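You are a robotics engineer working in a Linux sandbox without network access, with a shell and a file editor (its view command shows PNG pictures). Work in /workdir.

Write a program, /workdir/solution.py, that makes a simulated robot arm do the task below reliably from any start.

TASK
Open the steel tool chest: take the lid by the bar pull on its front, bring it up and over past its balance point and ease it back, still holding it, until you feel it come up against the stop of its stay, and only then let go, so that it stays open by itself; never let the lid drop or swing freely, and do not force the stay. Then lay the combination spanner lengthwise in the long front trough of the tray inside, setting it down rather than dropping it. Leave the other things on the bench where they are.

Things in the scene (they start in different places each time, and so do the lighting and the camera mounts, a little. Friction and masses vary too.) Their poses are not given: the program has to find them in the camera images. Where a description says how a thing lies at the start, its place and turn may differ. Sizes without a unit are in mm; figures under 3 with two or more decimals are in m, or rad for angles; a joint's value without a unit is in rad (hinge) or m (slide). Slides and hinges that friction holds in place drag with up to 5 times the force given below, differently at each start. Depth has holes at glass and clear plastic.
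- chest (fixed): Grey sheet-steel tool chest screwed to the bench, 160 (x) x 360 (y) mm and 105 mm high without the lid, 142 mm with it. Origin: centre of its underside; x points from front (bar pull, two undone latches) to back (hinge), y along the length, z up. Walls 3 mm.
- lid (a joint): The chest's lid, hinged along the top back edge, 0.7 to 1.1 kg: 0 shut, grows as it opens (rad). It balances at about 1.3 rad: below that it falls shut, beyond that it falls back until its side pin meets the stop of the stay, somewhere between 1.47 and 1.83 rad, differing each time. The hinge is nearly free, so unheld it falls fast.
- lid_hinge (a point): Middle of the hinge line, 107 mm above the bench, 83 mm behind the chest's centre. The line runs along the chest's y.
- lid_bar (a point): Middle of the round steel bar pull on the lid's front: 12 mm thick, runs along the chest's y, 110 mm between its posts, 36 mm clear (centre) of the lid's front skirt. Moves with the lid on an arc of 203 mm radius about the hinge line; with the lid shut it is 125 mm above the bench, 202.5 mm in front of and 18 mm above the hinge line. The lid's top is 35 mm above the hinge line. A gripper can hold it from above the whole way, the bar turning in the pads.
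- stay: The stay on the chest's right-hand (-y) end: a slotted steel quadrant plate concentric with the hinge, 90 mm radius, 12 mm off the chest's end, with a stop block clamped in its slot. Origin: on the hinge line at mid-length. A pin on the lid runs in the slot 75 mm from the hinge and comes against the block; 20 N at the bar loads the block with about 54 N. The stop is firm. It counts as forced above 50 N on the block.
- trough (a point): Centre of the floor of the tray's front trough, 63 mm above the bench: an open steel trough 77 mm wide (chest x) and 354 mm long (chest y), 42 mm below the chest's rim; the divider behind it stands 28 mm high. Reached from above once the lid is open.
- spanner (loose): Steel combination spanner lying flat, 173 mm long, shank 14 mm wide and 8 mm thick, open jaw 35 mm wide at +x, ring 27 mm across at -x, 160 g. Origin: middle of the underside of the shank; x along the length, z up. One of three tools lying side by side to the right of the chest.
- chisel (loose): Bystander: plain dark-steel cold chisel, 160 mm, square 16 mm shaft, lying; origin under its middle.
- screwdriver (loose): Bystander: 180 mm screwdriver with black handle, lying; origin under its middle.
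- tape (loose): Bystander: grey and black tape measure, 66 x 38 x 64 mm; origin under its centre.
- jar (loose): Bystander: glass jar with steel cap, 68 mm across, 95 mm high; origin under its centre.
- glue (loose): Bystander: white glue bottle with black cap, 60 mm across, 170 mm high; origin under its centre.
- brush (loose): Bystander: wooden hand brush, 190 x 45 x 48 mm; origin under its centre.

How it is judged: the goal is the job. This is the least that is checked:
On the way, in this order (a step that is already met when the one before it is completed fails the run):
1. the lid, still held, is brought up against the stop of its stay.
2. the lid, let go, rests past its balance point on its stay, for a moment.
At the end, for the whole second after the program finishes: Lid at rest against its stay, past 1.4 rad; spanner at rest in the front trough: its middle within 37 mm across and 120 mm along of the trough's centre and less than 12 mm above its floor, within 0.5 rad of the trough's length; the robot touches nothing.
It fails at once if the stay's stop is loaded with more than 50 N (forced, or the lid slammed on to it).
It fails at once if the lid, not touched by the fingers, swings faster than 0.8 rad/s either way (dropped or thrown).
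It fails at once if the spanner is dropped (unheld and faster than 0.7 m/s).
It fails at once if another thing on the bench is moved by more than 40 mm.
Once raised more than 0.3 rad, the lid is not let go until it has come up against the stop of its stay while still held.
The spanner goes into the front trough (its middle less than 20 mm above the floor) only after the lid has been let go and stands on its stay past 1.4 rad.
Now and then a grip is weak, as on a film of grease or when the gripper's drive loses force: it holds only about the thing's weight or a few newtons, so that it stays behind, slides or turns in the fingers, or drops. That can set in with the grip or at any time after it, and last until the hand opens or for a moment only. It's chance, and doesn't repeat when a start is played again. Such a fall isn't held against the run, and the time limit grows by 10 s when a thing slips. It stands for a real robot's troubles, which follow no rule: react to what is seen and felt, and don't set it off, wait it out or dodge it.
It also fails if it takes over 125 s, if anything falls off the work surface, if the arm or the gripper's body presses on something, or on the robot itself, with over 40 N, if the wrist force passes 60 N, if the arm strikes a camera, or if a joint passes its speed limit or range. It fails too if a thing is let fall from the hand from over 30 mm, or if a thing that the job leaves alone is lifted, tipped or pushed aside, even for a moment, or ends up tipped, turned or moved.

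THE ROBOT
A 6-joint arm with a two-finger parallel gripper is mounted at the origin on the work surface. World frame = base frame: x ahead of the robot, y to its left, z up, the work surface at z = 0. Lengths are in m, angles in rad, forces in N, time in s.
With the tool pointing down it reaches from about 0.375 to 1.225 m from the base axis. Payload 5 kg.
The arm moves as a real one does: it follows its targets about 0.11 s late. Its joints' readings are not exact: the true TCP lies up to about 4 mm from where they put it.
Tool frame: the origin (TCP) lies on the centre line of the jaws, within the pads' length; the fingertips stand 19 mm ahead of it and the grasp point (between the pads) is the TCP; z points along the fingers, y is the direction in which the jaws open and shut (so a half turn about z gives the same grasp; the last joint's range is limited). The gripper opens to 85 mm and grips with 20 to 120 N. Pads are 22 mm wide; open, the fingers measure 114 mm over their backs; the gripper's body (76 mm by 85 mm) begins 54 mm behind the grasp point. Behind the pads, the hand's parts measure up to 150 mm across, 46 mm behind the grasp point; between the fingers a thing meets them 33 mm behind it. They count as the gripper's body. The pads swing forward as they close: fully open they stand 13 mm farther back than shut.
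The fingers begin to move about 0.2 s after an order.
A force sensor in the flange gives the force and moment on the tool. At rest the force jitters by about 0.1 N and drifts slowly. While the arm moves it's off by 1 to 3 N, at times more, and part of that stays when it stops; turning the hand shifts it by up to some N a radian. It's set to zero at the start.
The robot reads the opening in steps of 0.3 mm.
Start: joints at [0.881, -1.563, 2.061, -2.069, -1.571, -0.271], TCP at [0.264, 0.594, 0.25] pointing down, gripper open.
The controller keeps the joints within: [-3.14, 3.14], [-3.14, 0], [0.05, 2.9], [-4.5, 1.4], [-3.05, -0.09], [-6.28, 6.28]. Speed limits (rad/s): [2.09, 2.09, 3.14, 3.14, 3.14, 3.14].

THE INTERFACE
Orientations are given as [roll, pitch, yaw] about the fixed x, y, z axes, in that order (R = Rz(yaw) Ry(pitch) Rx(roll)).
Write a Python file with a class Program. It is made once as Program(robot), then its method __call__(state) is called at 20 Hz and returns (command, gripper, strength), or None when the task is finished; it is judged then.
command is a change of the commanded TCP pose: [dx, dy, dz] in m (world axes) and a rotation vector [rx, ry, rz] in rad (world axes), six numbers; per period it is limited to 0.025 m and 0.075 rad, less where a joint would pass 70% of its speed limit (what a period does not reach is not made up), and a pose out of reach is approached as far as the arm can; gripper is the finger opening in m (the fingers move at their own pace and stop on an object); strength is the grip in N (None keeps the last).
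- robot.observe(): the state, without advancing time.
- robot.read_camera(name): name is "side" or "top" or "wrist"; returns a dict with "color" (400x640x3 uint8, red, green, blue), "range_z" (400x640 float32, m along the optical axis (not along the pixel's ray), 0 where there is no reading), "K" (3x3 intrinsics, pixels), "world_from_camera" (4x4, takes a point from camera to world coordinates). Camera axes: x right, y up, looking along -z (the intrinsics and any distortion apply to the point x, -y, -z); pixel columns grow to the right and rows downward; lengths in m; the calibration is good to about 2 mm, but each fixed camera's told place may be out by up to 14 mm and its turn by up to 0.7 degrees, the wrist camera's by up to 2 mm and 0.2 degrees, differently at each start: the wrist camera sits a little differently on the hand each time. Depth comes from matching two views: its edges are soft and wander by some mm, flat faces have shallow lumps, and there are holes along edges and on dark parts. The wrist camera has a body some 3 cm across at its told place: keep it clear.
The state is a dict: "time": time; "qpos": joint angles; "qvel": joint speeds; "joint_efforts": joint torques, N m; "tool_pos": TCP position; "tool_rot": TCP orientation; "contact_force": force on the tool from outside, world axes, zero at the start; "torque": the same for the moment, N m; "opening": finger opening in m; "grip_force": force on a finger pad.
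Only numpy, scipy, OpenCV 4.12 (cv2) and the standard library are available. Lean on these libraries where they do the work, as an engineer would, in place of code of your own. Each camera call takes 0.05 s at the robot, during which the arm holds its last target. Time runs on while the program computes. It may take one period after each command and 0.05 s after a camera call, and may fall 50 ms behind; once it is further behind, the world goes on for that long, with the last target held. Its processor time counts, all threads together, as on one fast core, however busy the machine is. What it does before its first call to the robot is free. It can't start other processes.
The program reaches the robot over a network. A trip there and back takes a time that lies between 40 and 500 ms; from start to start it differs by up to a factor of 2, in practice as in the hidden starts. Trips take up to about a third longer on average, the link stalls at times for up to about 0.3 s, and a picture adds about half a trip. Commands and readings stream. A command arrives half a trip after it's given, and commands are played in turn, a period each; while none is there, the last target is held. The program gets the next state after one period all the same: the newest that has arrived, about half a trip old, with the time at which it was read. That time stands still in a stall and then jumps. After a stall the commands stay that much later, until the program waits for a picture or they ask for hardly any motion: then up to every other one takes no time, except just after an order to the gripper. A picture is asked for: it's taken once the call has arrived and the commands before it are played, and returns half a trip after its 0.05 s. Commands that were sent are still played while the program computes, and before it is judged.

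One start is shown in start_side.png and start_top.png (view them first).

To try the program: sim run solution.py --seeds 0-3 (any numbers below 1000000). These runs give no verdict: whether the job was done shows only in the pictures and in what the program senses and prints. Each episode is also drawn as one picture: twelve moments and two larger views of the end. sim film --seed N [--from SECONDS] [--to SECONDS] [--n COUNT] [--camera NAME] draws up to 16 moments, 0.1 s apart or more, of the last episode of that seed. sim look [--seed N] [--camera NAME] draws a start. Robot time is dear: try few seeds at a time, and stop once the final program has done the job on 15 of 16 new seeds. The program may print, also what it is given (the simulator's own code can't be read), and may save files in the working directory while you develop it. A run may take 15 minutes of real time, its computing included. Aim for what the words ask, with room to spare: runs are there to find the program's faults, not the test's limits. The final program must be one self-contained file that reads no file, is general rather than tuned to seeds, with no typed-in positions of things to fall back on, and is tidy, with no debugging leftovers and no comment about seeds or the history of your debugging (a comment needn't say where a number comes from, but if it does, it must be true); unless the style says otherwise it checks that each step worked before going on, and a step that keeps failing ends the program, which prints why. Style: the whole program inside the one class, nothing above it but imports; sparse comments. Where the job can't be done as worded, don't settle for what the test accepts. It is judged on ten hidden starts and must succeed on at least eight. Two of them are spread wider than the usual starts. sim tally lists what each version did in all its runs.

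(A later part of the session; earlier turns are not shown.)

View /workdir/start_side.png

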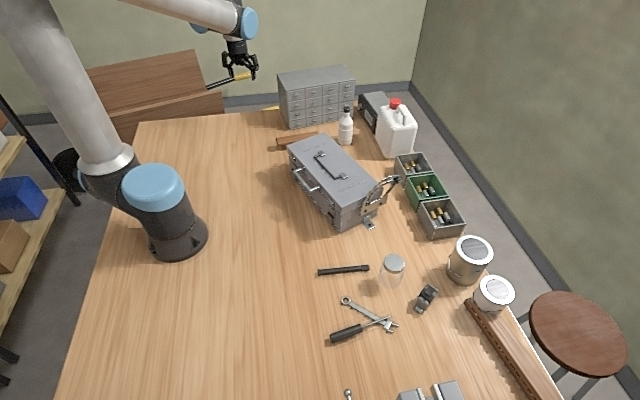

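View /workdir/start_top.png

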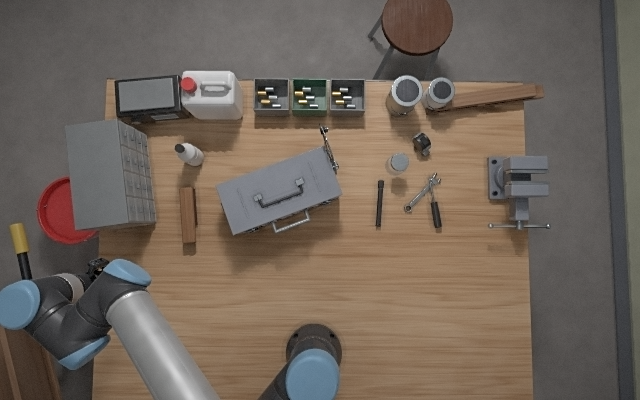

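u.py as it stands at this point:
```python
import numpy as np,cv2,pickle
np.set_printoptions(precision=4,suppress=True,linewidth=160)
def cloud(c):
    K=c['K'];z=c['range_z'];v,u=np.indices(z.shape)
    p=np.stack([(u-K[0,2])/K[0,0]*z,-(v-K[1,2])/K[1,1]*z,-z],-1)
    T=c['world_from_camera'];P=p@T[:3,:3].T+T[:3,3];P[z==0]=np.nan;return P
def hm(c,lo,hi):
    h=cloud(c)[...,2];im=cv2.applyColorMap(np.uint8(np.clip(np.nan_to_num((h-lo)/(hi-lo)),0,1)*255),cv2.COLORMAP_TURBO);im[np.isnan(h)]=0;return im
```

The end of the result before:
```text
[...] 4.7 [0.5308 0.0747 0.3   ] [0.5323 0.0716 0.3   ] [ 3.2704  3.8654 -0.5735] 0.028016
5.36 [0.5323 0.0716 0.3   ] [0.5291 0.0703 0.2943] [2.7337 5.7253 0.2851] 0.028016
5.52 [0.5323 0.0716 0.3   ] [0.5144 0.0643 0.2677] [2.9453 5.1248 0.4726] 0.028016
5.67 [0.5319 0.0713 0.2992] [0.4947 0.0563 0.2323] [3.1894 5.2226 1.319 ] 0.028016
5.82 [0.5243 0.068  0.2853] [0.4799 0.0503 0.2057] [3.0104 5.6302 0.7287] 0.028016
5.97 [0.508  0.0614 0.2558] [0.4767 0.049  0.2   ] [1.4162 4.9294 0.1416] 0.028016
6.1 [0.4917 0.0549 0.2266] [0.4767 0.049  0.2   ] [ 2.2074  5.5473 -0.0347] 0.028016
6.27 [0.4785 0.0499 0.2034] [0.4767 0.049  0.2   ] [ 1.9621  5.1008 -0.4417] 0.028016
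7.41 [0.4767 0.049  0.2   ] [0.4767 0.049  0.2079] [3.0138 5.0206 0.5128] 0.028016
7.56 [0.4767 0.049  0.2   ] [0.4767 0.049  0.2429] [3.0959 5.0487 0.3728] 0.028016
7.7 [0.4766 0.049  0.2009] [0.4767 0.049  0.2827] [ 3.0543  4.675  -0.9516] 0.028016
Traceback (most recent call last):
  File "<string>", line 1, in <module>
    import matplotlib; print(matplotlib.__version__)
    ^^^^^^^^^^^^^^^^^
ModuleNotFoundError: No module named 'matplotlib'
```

```bash
cd /workdir; cat > base.py <<'E'
import cv2
import numpy as np
from scipy import ndimage
from scipy.spatial.transform import Rotation


class Program:
    """Opens the chest against its stay, then lays the spanner in the front trough."""

    class Failed(Exception):
        pass

    DT = 0.05
    UP = np.array([0.0, 0.0, 1.0])
    LID_SIZE = np.array([0.167, 0.367])
    LID_TOP = 0.142
    BAR_RADIUS = np.hypot(0.2025, 0.018)
    BAR_ANGLE = np.arctan2(0.018, 0.2025)

    def __init__(self, robot):
        cv2.setNumThreads(1)
        self.robot = robot
        self.state = robot.observe()
        self.pos = np.array(self.state["tool_pos"])
        self.yaw = self.state["tool_rot"][2]
        self.jaw, self.strength = 0.085, 40
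        self.steps = self.run()

    def __call__(self, state):
        self.state = state
        try:
            return next(self.steps, None)
        except self.Failed as reason:
            print("Giving up:", reason)
            return None

    def step(self, pos=None, yaw=None):
        pos = self.pos if pos is None else np.array(pos)
        yaw = self.yaw if yaw is None else yaw
        command = np.r_[pos - self.pos, 0, 0, yaw - self.yaw]
        self.pos, self.yaw = pos, yaw
        return command, self.jaw, self.strength

    def move(self, pos, yaw=None, speed=0.35):
        start, yaw0 = self.pos, self.yaw
        turn = 0 if yaw is None else yaw - yaw0
        duration = np.pi / 2 * max(np.linalg.norm(pos - start) / speed, abs(turn) / 1.2, 0.2)
        for s in np.linspace(0, np.pi, int(duration / self.DT) + 2)[1:]:
            share = (1 - np.cos(s)) / 2
            yield self.step(start + share * (pos - start), yaw0 + share * turn)

    def hold(self, seconds):
        forces = []
        for _ in range(round(seconds / self.DT)):
            yield self.step()
            forces.append(self.state["contact_force"])
        return np.mean(forces, axis=0)

    def settle(self):
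        for _ in range(40):
            yield self.step()
            if np.linalg.norm(self.state["tool_pos"] - self.pos) < 0.0005 and np.abs(self.state["qvel"]).max() < 0.01:
                return

    @staticmethod
    def axes(yaw):
        return Rotation.from_euler("z", yaw).as_matrix().T

    def look(self, name):
        view = self.robot.read_camera(name)
        K, pose, z = view["K"], view["world_from_camera"], view["range_z"]
        v, u = np.indices(z.shape)
        rays = np.dstack([(u - K[0, 2]) / K[0, 0], (K[1, 2] - v) / K[1, 1], -np.ones_like(z)])
        return (rays * np.where(z > 0, z, np.nan)[..., None]) @ pose[:3, :3].T + pose[:3, 3]

    def find_chest(self):
        points = self.look("top")
        mask = np.uint8(abs(points[..., 2] - self.LID_TOP) < 0.03)
        solid = cv2.morphologyEx(mask, cv2.MORPH_CLOSE, np.ones((3, 3)))
        count, labels = cv2.connectedComponents(cv2.morphologyEx(solid, cv2.MORPH_OPEN, np.ones((9, 9))))
        found = []
        for label in range(1, count):
            centre, size, angle = cv2.minAreaRect(np.float32(points[(labels == label) & (mask > 0), :2]))
            yaw = np.radians(angle + 90 * (size[0] > size[1]))
            found.append((np.abs(np.sort(size) - self.LID_SIZE).sum(), centre, yaw))
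        _, centre, yaw = min(found)
        return np.r_[centre, 0], (yaw + np.pi / 2) % np.pi - np.pi / 2

    def measure_chest(self, centre, yaw):
        points = self.look("wrist").reshape(-1, 3)
        x, y, z = self.axes(yaw) @ (points - centre).T
        top = np.median(z[(abs(x) < 0.06) & (abs(y) < 0.15) & (abs(z - self.LID_TOP) < 0.012)])
        lid = (abs(z - top) < 0.004) & (abs(x) < 0.12)
        rows = []
        for at in np.arange(-0.14, 0.14, 0.006):
            row = x[lid & (abs(y - at) < 0.003)]
            if len(row) > 100 and abs(np.ptp(row) - self.LID_SIZE[0]) < 0.006:
                rows.append((at, (row.min() + row.max()) / 2))
        slope, middle = np.polyfit(*np.transpose(rows), 1)
        centre, yaw = centre + middle * self.axes(yaw)[0], yaw - np.arctan(slope)
        x, y, z = self.axes(yaw) @ (points - centre).T
        bar = (abs(x + 0.1195) < 0.012) & (abs(y) < 0.11) & (abs(z - top + 0.014) < 0.006)
        ends = np.percentile(y[bar], [1, 99])
        sides = np.percentile(x[bar & (abs(y - ends.mean()) < 0.04)], [3, 97])
        print(len(rows), slope, middle, top, ends, sides, sides.mean())
        return centre + np.array([sides.mean() + 0.1195, ends.mean(), top - self.LID_TOP]) @ self.axes(yaw), yaw
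E
cat > dbg.py <<'E'


import pickle as _pk, time as _tm
_Base = Program
class _Rob:
    def __init__(s, r): s.r = r; s.pics = []
    def observe(s): return s.r.observe()
    def read_camera(s, n):
        c = s.r.read_camera(n); s.pics.append(dict(c, name=n, st=s.r.observe())); return c
class Program(_Base):
    def __init__(s, robot):
        np.set_printoptions(precision=4, suppress=True)
        s.log = []; super().__init__(_Rob(robot)); s.saved = 0
    def __call__(s, st):
        try: r = super().__call__(st)
        except Exception: s.save(); raise
        g = s.steps; names = []
        while g is not None and hasattr(g, 'gi_code'): names.append(g.gi_code.co_name); g = g.gi_yieldfrom
        s.log.append((st, s.pos.copy(), s.yaw, s.jaw, '/'.join(names[1:])))
        if r is None or len(s.log) >= 10: s.save()
        return r
    def save(s):
        if not s.saved: s.saved = 'd/r_%d.pkl' % (s.robot.pics[0]['world_from_camera'][0, 3] * 1e6 % 100000); print(s.saved); open(s.saved, 'wb').close()
        with open(s.saved, 'ab') as f: _pk.dump((s.robot.pics, s.log, {k: getattr(s, k, None) for k in ('chest', 'chest_yaw', 'hinge')}), f)
        s.robot.pics = []; s.log = []
E
cat >> u.py <<'E'
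def load(f):
    P,L=[],[];h=open(f if '/' in str(f) else f'd/r_{f}.pkl','rb')
    while True:
        try: p,l,m=pickle.load(h)
        except EOFError: return P,L,m
        P+=p;L+=l
E
cat > e1.py <<'E'

    def run(self):
        c, yaw = self.find_chest()
        self.jaw = 0.028
        yield from self.move(self.pos + 0.05 * self.UP)
        yield from self.move(c + np.array([-0.08, -0.025, 0.3]) @ self.axes(yaw), yaw + np.pi / 2)
        yield from self.settle()
        c, yaw = self.chest, self.chest_yaw = self.measure_chest(c, yaw)
        ex, ey, ez = self.axes(yaw)
        self.hinge = h = c + 0.083 * ex + 0.107 * ez
        bar = h - 0.2025 * ex + 0.018 * ez
        yield from self.move(bar + 0.06 * ez, yaw + np.pi / 2)
        yield from self.move(bar - 0.003 * ez, speed=0.08)
        yield from self.settle()
        f0 = yield from self.hold(0.4)
        self.jaw = 0
        yield from self.hold(1.2)
        A = self.axes(yaw)
        for k in range(5):
            f = A @ ((yield from self.hold(0.2)) - f0)
            print('f', f, A @ (self.pos - bar) * 1e3, A @ (self.state['tool_pos'] - bar) * 1e3, self.state['opening'], self.state['grip_force'])
            yield from self.move(self.pos + np.clip(f[0] / 20000, -.0007, .0007) * ex)
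            yield from self.hold(0.6)
        self.hinge = h = h + self.pos - bar
        r = self.BAR_RADIUS; th = 0; w = 0
        while th < 1.85:
            want = 0.15 if th < 1.37 else 0.015
            w += np.clip(want - w, -0.008, 0.008); th += w * self.DT
            d = self.state['tool_pos'] - h; a = np.arctan2(d[2], -d @ ex)
            f = self.state['contact_force'] - f0
            fr = f @ (-np.cos(a) * ex + np.sin(a) * ez); ft = f @ (np.sin(a) * ex + np.cos(a) * ez)
            r += np.clip(fr * 0.00006, -0.002, 0.002) * self.DT
            if th > 1.4 and ft < -6: break
            b = th + self.BAR_ANGLE
            yield self.step(h + r * (-np.cos(b) * ex + np.sin(b) * ez))
        yield from self.hold(1.5)
        yield from self.move(self.pos - 0.001 * ex)
        yield from self.hold(1)
        self.look('wrist'); self.look('side')
        self.jaw = 0.03
        yield from self.hold(1.2)
        yield from self.move(self.pos + 0.06 * ez, speed=.1)
        yield from self.move(c - 0.04 * ex + 0.36 * ez)
        yield from self.settle()
        self.look('wrist'); self.look('top'); self.look('side')
        yield from self.move(c - 0.04 * ex + 0.22 * ez)
        yield from self.settle()
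        self.look('wrist')
E
cat base.py e1.py dbg.py > dev.py; sim run dev.py --seeds 1
cat > a2.py <<'E'
from u import *
import sys
P,L,m=load(sys.argv[1]);t0,t1,k=map(float,sys.argv[2:5])
y=m['chest_yaw'];ex=np.array([np.cos(y),np.sin(y),0]);ez=np.array([0,0,1.]);ey=np.cross(ez,ex);h=m['hinge']
i0=[i for i,l in enumerate(L) if l[3]==0][0];f0=L[i0][0]['contact_force']
for s,p,_,j,n in [l for l in L if t0<=l[0]['time']<=t1][::int(k)]:
    d=s['tool_pos']-h;a=np.arctan2(d[2],-d@ex);f=s['contact_force']-f0;e=p-h
    print('%.2f th %.4f cmd %.4f r %.1f rc %.1f | fr %5.1f ft %5.1f fy %5.1f | op %.1f g %.0f tq %.2f %s'%(s['time'],a-.0887,np.arctan2(e[2],-e@ex)-.0887,1e3*np.hypot(d[2],d@ex),1e3*np.hypot(e[2],e@ex),f@(-np.cos(a)*ex+np.sin(a)*ez),f@(np.sin(a)*ex+np.cos(a)*ez),f@ey,1e3*s['opening'],s['grip_force'],s['torque']@ey,n))
E
```

```text
seed 1: ran (46.25 s)
  peaks (forces smoothed over 0.04 s; joint_speed as a share of its limit): {'wrist_N': 26.69, 'joint_speed': 0.38}
  printed:
    d/r_99426.pkl
    39 0.01182191141350455 0.0012530828802545238 0.1405717907611749 [-0.0712  0.046 ] [-0.1252 -0.1155] -0.1203779218360641
    f [25.0524  4.9641 -6.6799] [ 0.  0. -3.] [ 1.4052 -0.1202 -2.2027] 0.01088 46.46988272666931
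    f [16.3821  3.0607 -5.8053] [ 0.7 -0.  -3. ] [ 1.5403 -0.0204 -2.5693] 0.01088 46.43114626407623
    f [3.9045 2.2049 1.2436] [ 1.4 -0.  -3. ] [ 1.7045 -0.0007 -2.7991] 0.01088 47.08642244338989
    f [-0.4961  2.4898  5.12  ] [ 1.5952  0.     -3.    ] [ 1.7572 -0.0049 -2.8235] 0.01088 47.49584197998047
    f [0.1551 2.466  4.3602] [ 1.5704 -0.     -3.    ] [ 1.7476 -0.0174 -2.8173] 0.01088 47.43748605251312
seed 1 drawn, picture: /workdir/pics/film_4_1.png
1 run
```

```bash
cd /workdir; python3 a2.py 99426 12 42 8
```

View /workdir/pics/film_4_1.png

```text
12.04 th 0.0009 cmd -0.0000 r 203.1 rc 203.3 | fr   0.7 ft   5.0 fy   2.6 | op 10.9 g 47 tq 0.15 move
12.44 th 0.0009 cmd -0.0000 r 203.1 rc 203.3 | fr   0.7 ft   5.0 fy   2.7 | op 10.9 g 47 tq 0.14 hold
12.84 th 0.0009 cmd -0.0000 r 203.1 rc 203.3 | fr   0.1 ft   4.1 fy   2.7 | op 10.9 g 47 tq 0.02 hold
13.24 th 0.0009 cmd -0.0000 r 203.1 rc 203.3 | fr   0.6 ft   4.5 fy   2.3 | op 10.9 g 47 tq 0.02 move
13.62 th 0.0009 cmd -0.0000 r 203.1 rc 203.3 | fr  -0.0 ft   4.6 fy   2.6 | op 10.9 g 47 tq 0.02 hold
14.04 th 0.0009 cmd -0.0000 r 203.1 rc 203.3 | fr   0.5 ft   4.8 fy   2.7 | op 10.9 g 47 tq 0.06 hold
14.44 th 0.0009 cmd 0.0144 r 203.1 rc 203.3 | fr   0.8 ft   4.0 fy   2.8 | op 10.9 g 47 tq 0.05 
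14.84 th 0.0105 cmd 0.0544 r 203.2 rc 203.2 | fr  -6.0 ft  -5.2 fy  -0.4 | op 10.9 g 46 tq -1.34 
15.24 th 0.0459 cmd 0.1134 r 203.2 rc 203.1 | fr  -5.5 ft  -7.5 fy  -1.5 | op 10.9 g 46 tq -0.82 
15.64 th 0.1019 cmd 0.1734 r 203.3 rc 203.0 | fr  -2.2 ft  -7.5 fy  -2.7 | op 10.9 g 46 tq 0.06 
16.04 th 0.1608 cmd 0.2334 r 203.4 rc 202.9 | fr   1.2 ft  -8.6 fy  -3.6 | op 10.9 g 46 tq 1.24 
16.43 th 0.2184 cmd 0.2934 r 203.5 rc 203.0 | fr   5.6 ft  -7.4 fy  -3.6 | op 10.6 g 45 tq 2.46 
16.84 th 0.2786 cmd 0.3534 r 203.6 rc 203.2 | fr  10.2 ft  -7.8 fy  -3.2 | op 10.6 g 46 tq 3.67 
17.23 th 0.3367 cmd 0.4134 r 203.8 rc 203.5 | fr  13.8 ft  -7.3 fy  -2.5 | op 10.6 g 45 tq 4.62 
17.64 th 0.3976 cmd 0.4734 r 204.1 rc 203.9 | fr  17.1 ft  -7.8 fy  -0.9 | op 10.6 g 45 tq 5.33 
18.04 th 0.4576 cmd 0.5334 r 204.4 rc 204.3 | fr  18.9 ft  -7.0 fy   0.8 | op 10.6 g 45 tq 5.72 
18.44 th 0.5180 cmd 0.5934 r 204.7 rc 204.8 | fr  20.9 ft  -6.1 fy   2.4 | op 10.6 g 45 tq 5.97 
18.84 th 0.5784 cmd 0.6534 r 205.1 rc 205.3 | fr  20.3 ft  -6.9 fy   4.0 | op 10.6 g 45 tq 5.82 
19.24 th 0.6391 cmd 0.7134 r 205.5 rc 205.8 | fr  20.3 ft  -7.4 fy   4.8 | op 10.6 g 45 tq 5.87 
19.64 th 0.6997 cmd 0.7734 r 206.0 rc 206.3 | fr  20.7 ft  -6.9 fy   6.1 | op 10.6 g 44 tq 5.37 
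20.04 th 0.7604 cmd 0.8334 r 206.4 rc 206.8 | fr  21.2 ft  -5.9 fy   8.7 | op 10.6 g 44 tq 5.22 
20.44 th 0.8210 cmd 0.8934 r 206.9 rc 207.2 | fr  18.2 ft  -6.1 fy   9.8 | op 10.6 g 44 tq 4.92 
20.84 th 0.8817 cmd 0.9534 r 207.4 rc 207.7 | fr  18.4 ft  -6.0 fy  10.5 | op 10.6 g 43 tq 4.54 
21.24 th 0.9424 cmd 1.0134 r 207.9 rc 208.2 | fr  19.2 ft  -6.7 fy  12.0 | op 10.6 g 43 tq 4.54 
21.64 th 1.0029 cmd 1.0734 r 208.4 rc 208.6 | fr  17.3 ft  -5.1 fy  13.5 | op 10.6 g 43 tq 3.89 
22.04 th 1.0628 cmd 1.1334 r 208.7 rc 209.0 | fr  10.9 ft  -4.7 fy  12.0 | op 10.6 g 42 tq 2.79 
22.44 th 1.1213 cmd 1.1934 r 208.6 rc 209.1 | fr   2.4 ft  -4.0 fy   9.7 | op 10.6 g 42 tq 1.74 
22.84 th 1.1820 cmd 1.2534 r 208.9 rc 209.2 | fr   5.4 ft  -4.3 fy  12.0 | op 10.6 g 42 tq 1.99 
23.24 th 1.2427 cmd 1.3134 r 209.1 rc 209.4 | fr   5.3 ft  -3.9 fy  11.7 | op 10.6 g 42 tq 1.70 
23.64 th 1.3017 cmd 1.3734 r 208.9 rc 209.4 | fr   0.3 ft  -4.4 fy  11.2 | op 10.6 g 42 tq 1.37 
24.03 th 1.3609 cmd 1.4190 r 209.0 rc 209.5 | fr   2.9 ft  -3.3 fy  12.3 | op 10.6 g 42 tq 1.43 
24.43 th 1.4115 cmd 1.4390 r 209.3 rc 209.5 | fr   3.3 ft  -3.7 fy  13.4 | op 10.6 g 42 tq 1.38 
24.84 th 1.4361 cmd 1.4450 r 209.3 rc 209.6 | fr   4.4 ft  -3.2 fy  13.6 | op 10.6 g 42 tq 1.22 
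25.24 th 1.4429 cmd 1.4510 r 209.4 rc 209.7 | fr   3.1 ft  -3.0 fy  13.0 | op 10.6 g 41 tq 1.25 
25.64 th 1.4489 cmd 1.4570 r 209.4 rc 209.8 | fr   2.5 ft  -2.9 fy  12.8 | op 10.6 g 41 tq 1.24 
26.04 th 1.4548 cmd 1.4630 r 209.5 rc 209.8 | fr   2.2 ft  -3.0 fy  12.8 | op 10.6 g 41 tq 1.24 
26.44 th 1.4608 cmd 1.4690 r 209.5 rc 209.9 | fr   1.7 ft  -3.0 fy  12.9 | op 10.6 g 41 tq 1.23 
26.84 th 1.4668 cmd 1.4750 r 209.5 rc 209.9 | fr   1.8 ft  -3.4 fy  13.1 | op 10.6 g 41 tq 1.23 
27.24 th 1.4728 cmd 1.4810 r 209.6 rc 210.0 | fr   1.8 ft  -3.0 fy  13.3 | op 10.6 g 41 tq 1.22 
27.63 th 1.4787 cmd 1.4870 r 209.6 rc 210.0 | fr   1.5 ft  -3.1 fy  13.3 | op 10.6 g 41 tq 1.22 
28.03 th 1.4847 cmd 1.4930 r 209.6 rc 210.0 | fr   2.5 ft  -2.3 fy  13.6 | op 10.6 g 41 tq 1.08 
28.43 th 1.4907 cmd 1.4990 r 209.7 rc 210.1 | fr   0.9 ft  -3.0 fy  13.1 | op 10.6 g 41 tq 1.11 
28.84 th 1.4969 cmd 1.5050 r 209.7 rc 210.1 | fr   1.5 ft  -2.8 fy  13.2 | op 10.6 g 41 tq 1.12 
29.24 th 1.5029 cmd 1.5110 r 209.8 rc 210.2 | fr   0.9 ft  -2.3 fy  14.0 | op 10.6 g 41 tq 1.12 
29.64 th 1.5089 cmd 1.5170 r 209.8 rc 210.2 | fr   1.3 ft  -2.7 fy  13.7 | op 10.6 g 41 tq 1.11 
30.03 th 1.5148 cmd 1.5230 r 209.8 rc 210.2 | fr   1.3 ft  -2.8 fy  13.8 | op 10.6 g 41 tq 1.11 
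30.43 th 1.5208 cmd 1.5290 r 209.9 rc 210.3 | fr   1.4 ft  -2.5 fy  13.5 | op 10.6 g 41 tq 1.11 
30.84 th 1.5269 cmd 1.5350 r 209.9 rc 210.3 | fr   1.3 ft  -2.4 fy  14.0 | op 10.6 g 41 tq 1.11 
31.24 th 1.5329 cmd 1.5410 r 209.9 rc 210.3 | fr   1.4 ft  -2.9 fy  13.9 | op 10.6 g 41 tq 1.11 
31.64 th 1.5389 cmd 1.5470 r 210.0 rc 210.4 | fr   1.2 ft  -2.8 fy  14.1 | op 10.6 g 41 tq 1.12 
32.04 th 1.5450 cmd 1.5530 r 210.0 rc 210.4 | fr   4.7 ft  -3.1 fy  14.1 | op 10.6 g 41 tq 1.04 
32.44 th 1.5510 cmd 1.5590 r 210.0 rc 210.4 | fr   1.4 ft  -2.9 fy  14.3 | op 10.6 g 41 tq 1.00 
32.83 th 1.5569 cmd 1.5650 r 210.1 rc 210.5 | fr   1.3 ft  -2.9 fy  14.5 | op 10.6 g 41 tq 1.01 
33.24 th 1.5631 cmd 1.5710 r 210.1 rc 210.5 | fr   1.7 ft  -3.2 fy  14.3 | op 10.6 g 41 tq 1.01 
33.63 th 1.5689 cmd 1.5770 r 210.1 rc 210.5 | fr   1.5 ft  -3.0 fy  13.9 | op 10.6 g 41 tq 1.02 
34.04 th 1.5751 cmd 1.5830 r 210.2 rc 210.6 | fr   0.9 ft  -2.9 fy  14.2 | op 10.6 g 40 tq 1.01 
34.44 th 1.5805 cmd 1.5867 r 210.2 rc 210.6 | fr   3.7 ft  -7.6 fy  14.8 | op 10.6 g 41 tq 2.25 hold
34.84 th 1.5842 cmd 1.5867 r 210.2 rc 210.6 | fr   5.7 ft -12.6 fy  15.2 | op 10.6 g 41 tq 3.50 hold
35.24 th 1.5842 cmd 1.5867 r 210.2 rc 210.6 | fr   5.6 ft -12.6 fy  15.4 | op 10.6 g 41 tq 3.51 hold
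35.63 th 1.5842 cmd 1.5867 r 210.2 rc 210.6 | fr   5.4 ft -12.5 fy  15.1 | op 10.6 g 41 tq 3.51 hold
36.04 th 1.5842 cmd 1.5829 r 210.2 rc 210.5 | fr   5.5 ft -12.7 fy  15.6 | op 10.6 g 41 tq 3.50 move
36.43 th 1.5822 cmd 1.5820 r 210.2 rc 210.5 | fr   4.2 ft  -9.1 fy  13.8 | op 10.6 g 41 tq 2.59 hold
36.84 th 1.5806 cmd 1.5820 r 210.2 rc 210.5 | fr   3.7 ft  -6.6 fy  13.9 | op 10.6 g 41 tq 1.98 hold
38.22 th 1.5806 cmd 1.5820 r 210.2 rc 210.5 | fr   3.5 ft  -6.9 fy  14.0 | op 10.6 g 41 tq 1.98 hold
38.62 th 1.5806 cmd 1.5820 r 210.2 rc 210.5 | fr   3.4 ft  -6.7 fy  13.7 | op 10.6 g 41 tq 1.98 hold
39.02 th 1.5820 cmd 1.5820 r 210.5 rc 210.5 | fr  -0.5 ft  -0.3 fy   0.0 | op 29.9 g 0 tq -0.03 hold
39.42 th 1.5820 cmd 1.5812 r 210.5 rc 212.1 | fr  -0.7 ft  -0.5 fy   0.1 | op 29.9 g 0 tq -0.03 move
39.83 th 1.5813 cmd 1.5686 r 211.3 rc 242.8 | fr  -0.8 ft  -0.6 fy   0.3 | op 29.9 g 0 tq -0.03 move
40.23 th 1.5729 cmd 1.5600 r 230.8 rc 269.9 | fr  -2.2 ft   0.5 fy   1.2 | op 29.9 g 0 tq -0.02 move
40.62 th 1.5619 cmd 1.2875 r 264.3 rc 267.8 | fr  -0.9 ft   0.3 fy  -0.3 | op 29.9 g 0 tq -0.02 move
41.02 th 1.4387 cmd 1.0292 r 266.7 rc 284.7 | fr  -0.1 ft   2.5 fy   1.5 | op 29.9 g 0 tq -0.20 settle
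41.42 th 1.0564 cmd 1.0292 r 282.1 rc 284.7 | fr   1.6 ft  -1.2 fy   0.1 | op 29.9 g 0 tq 0.23 settle
```

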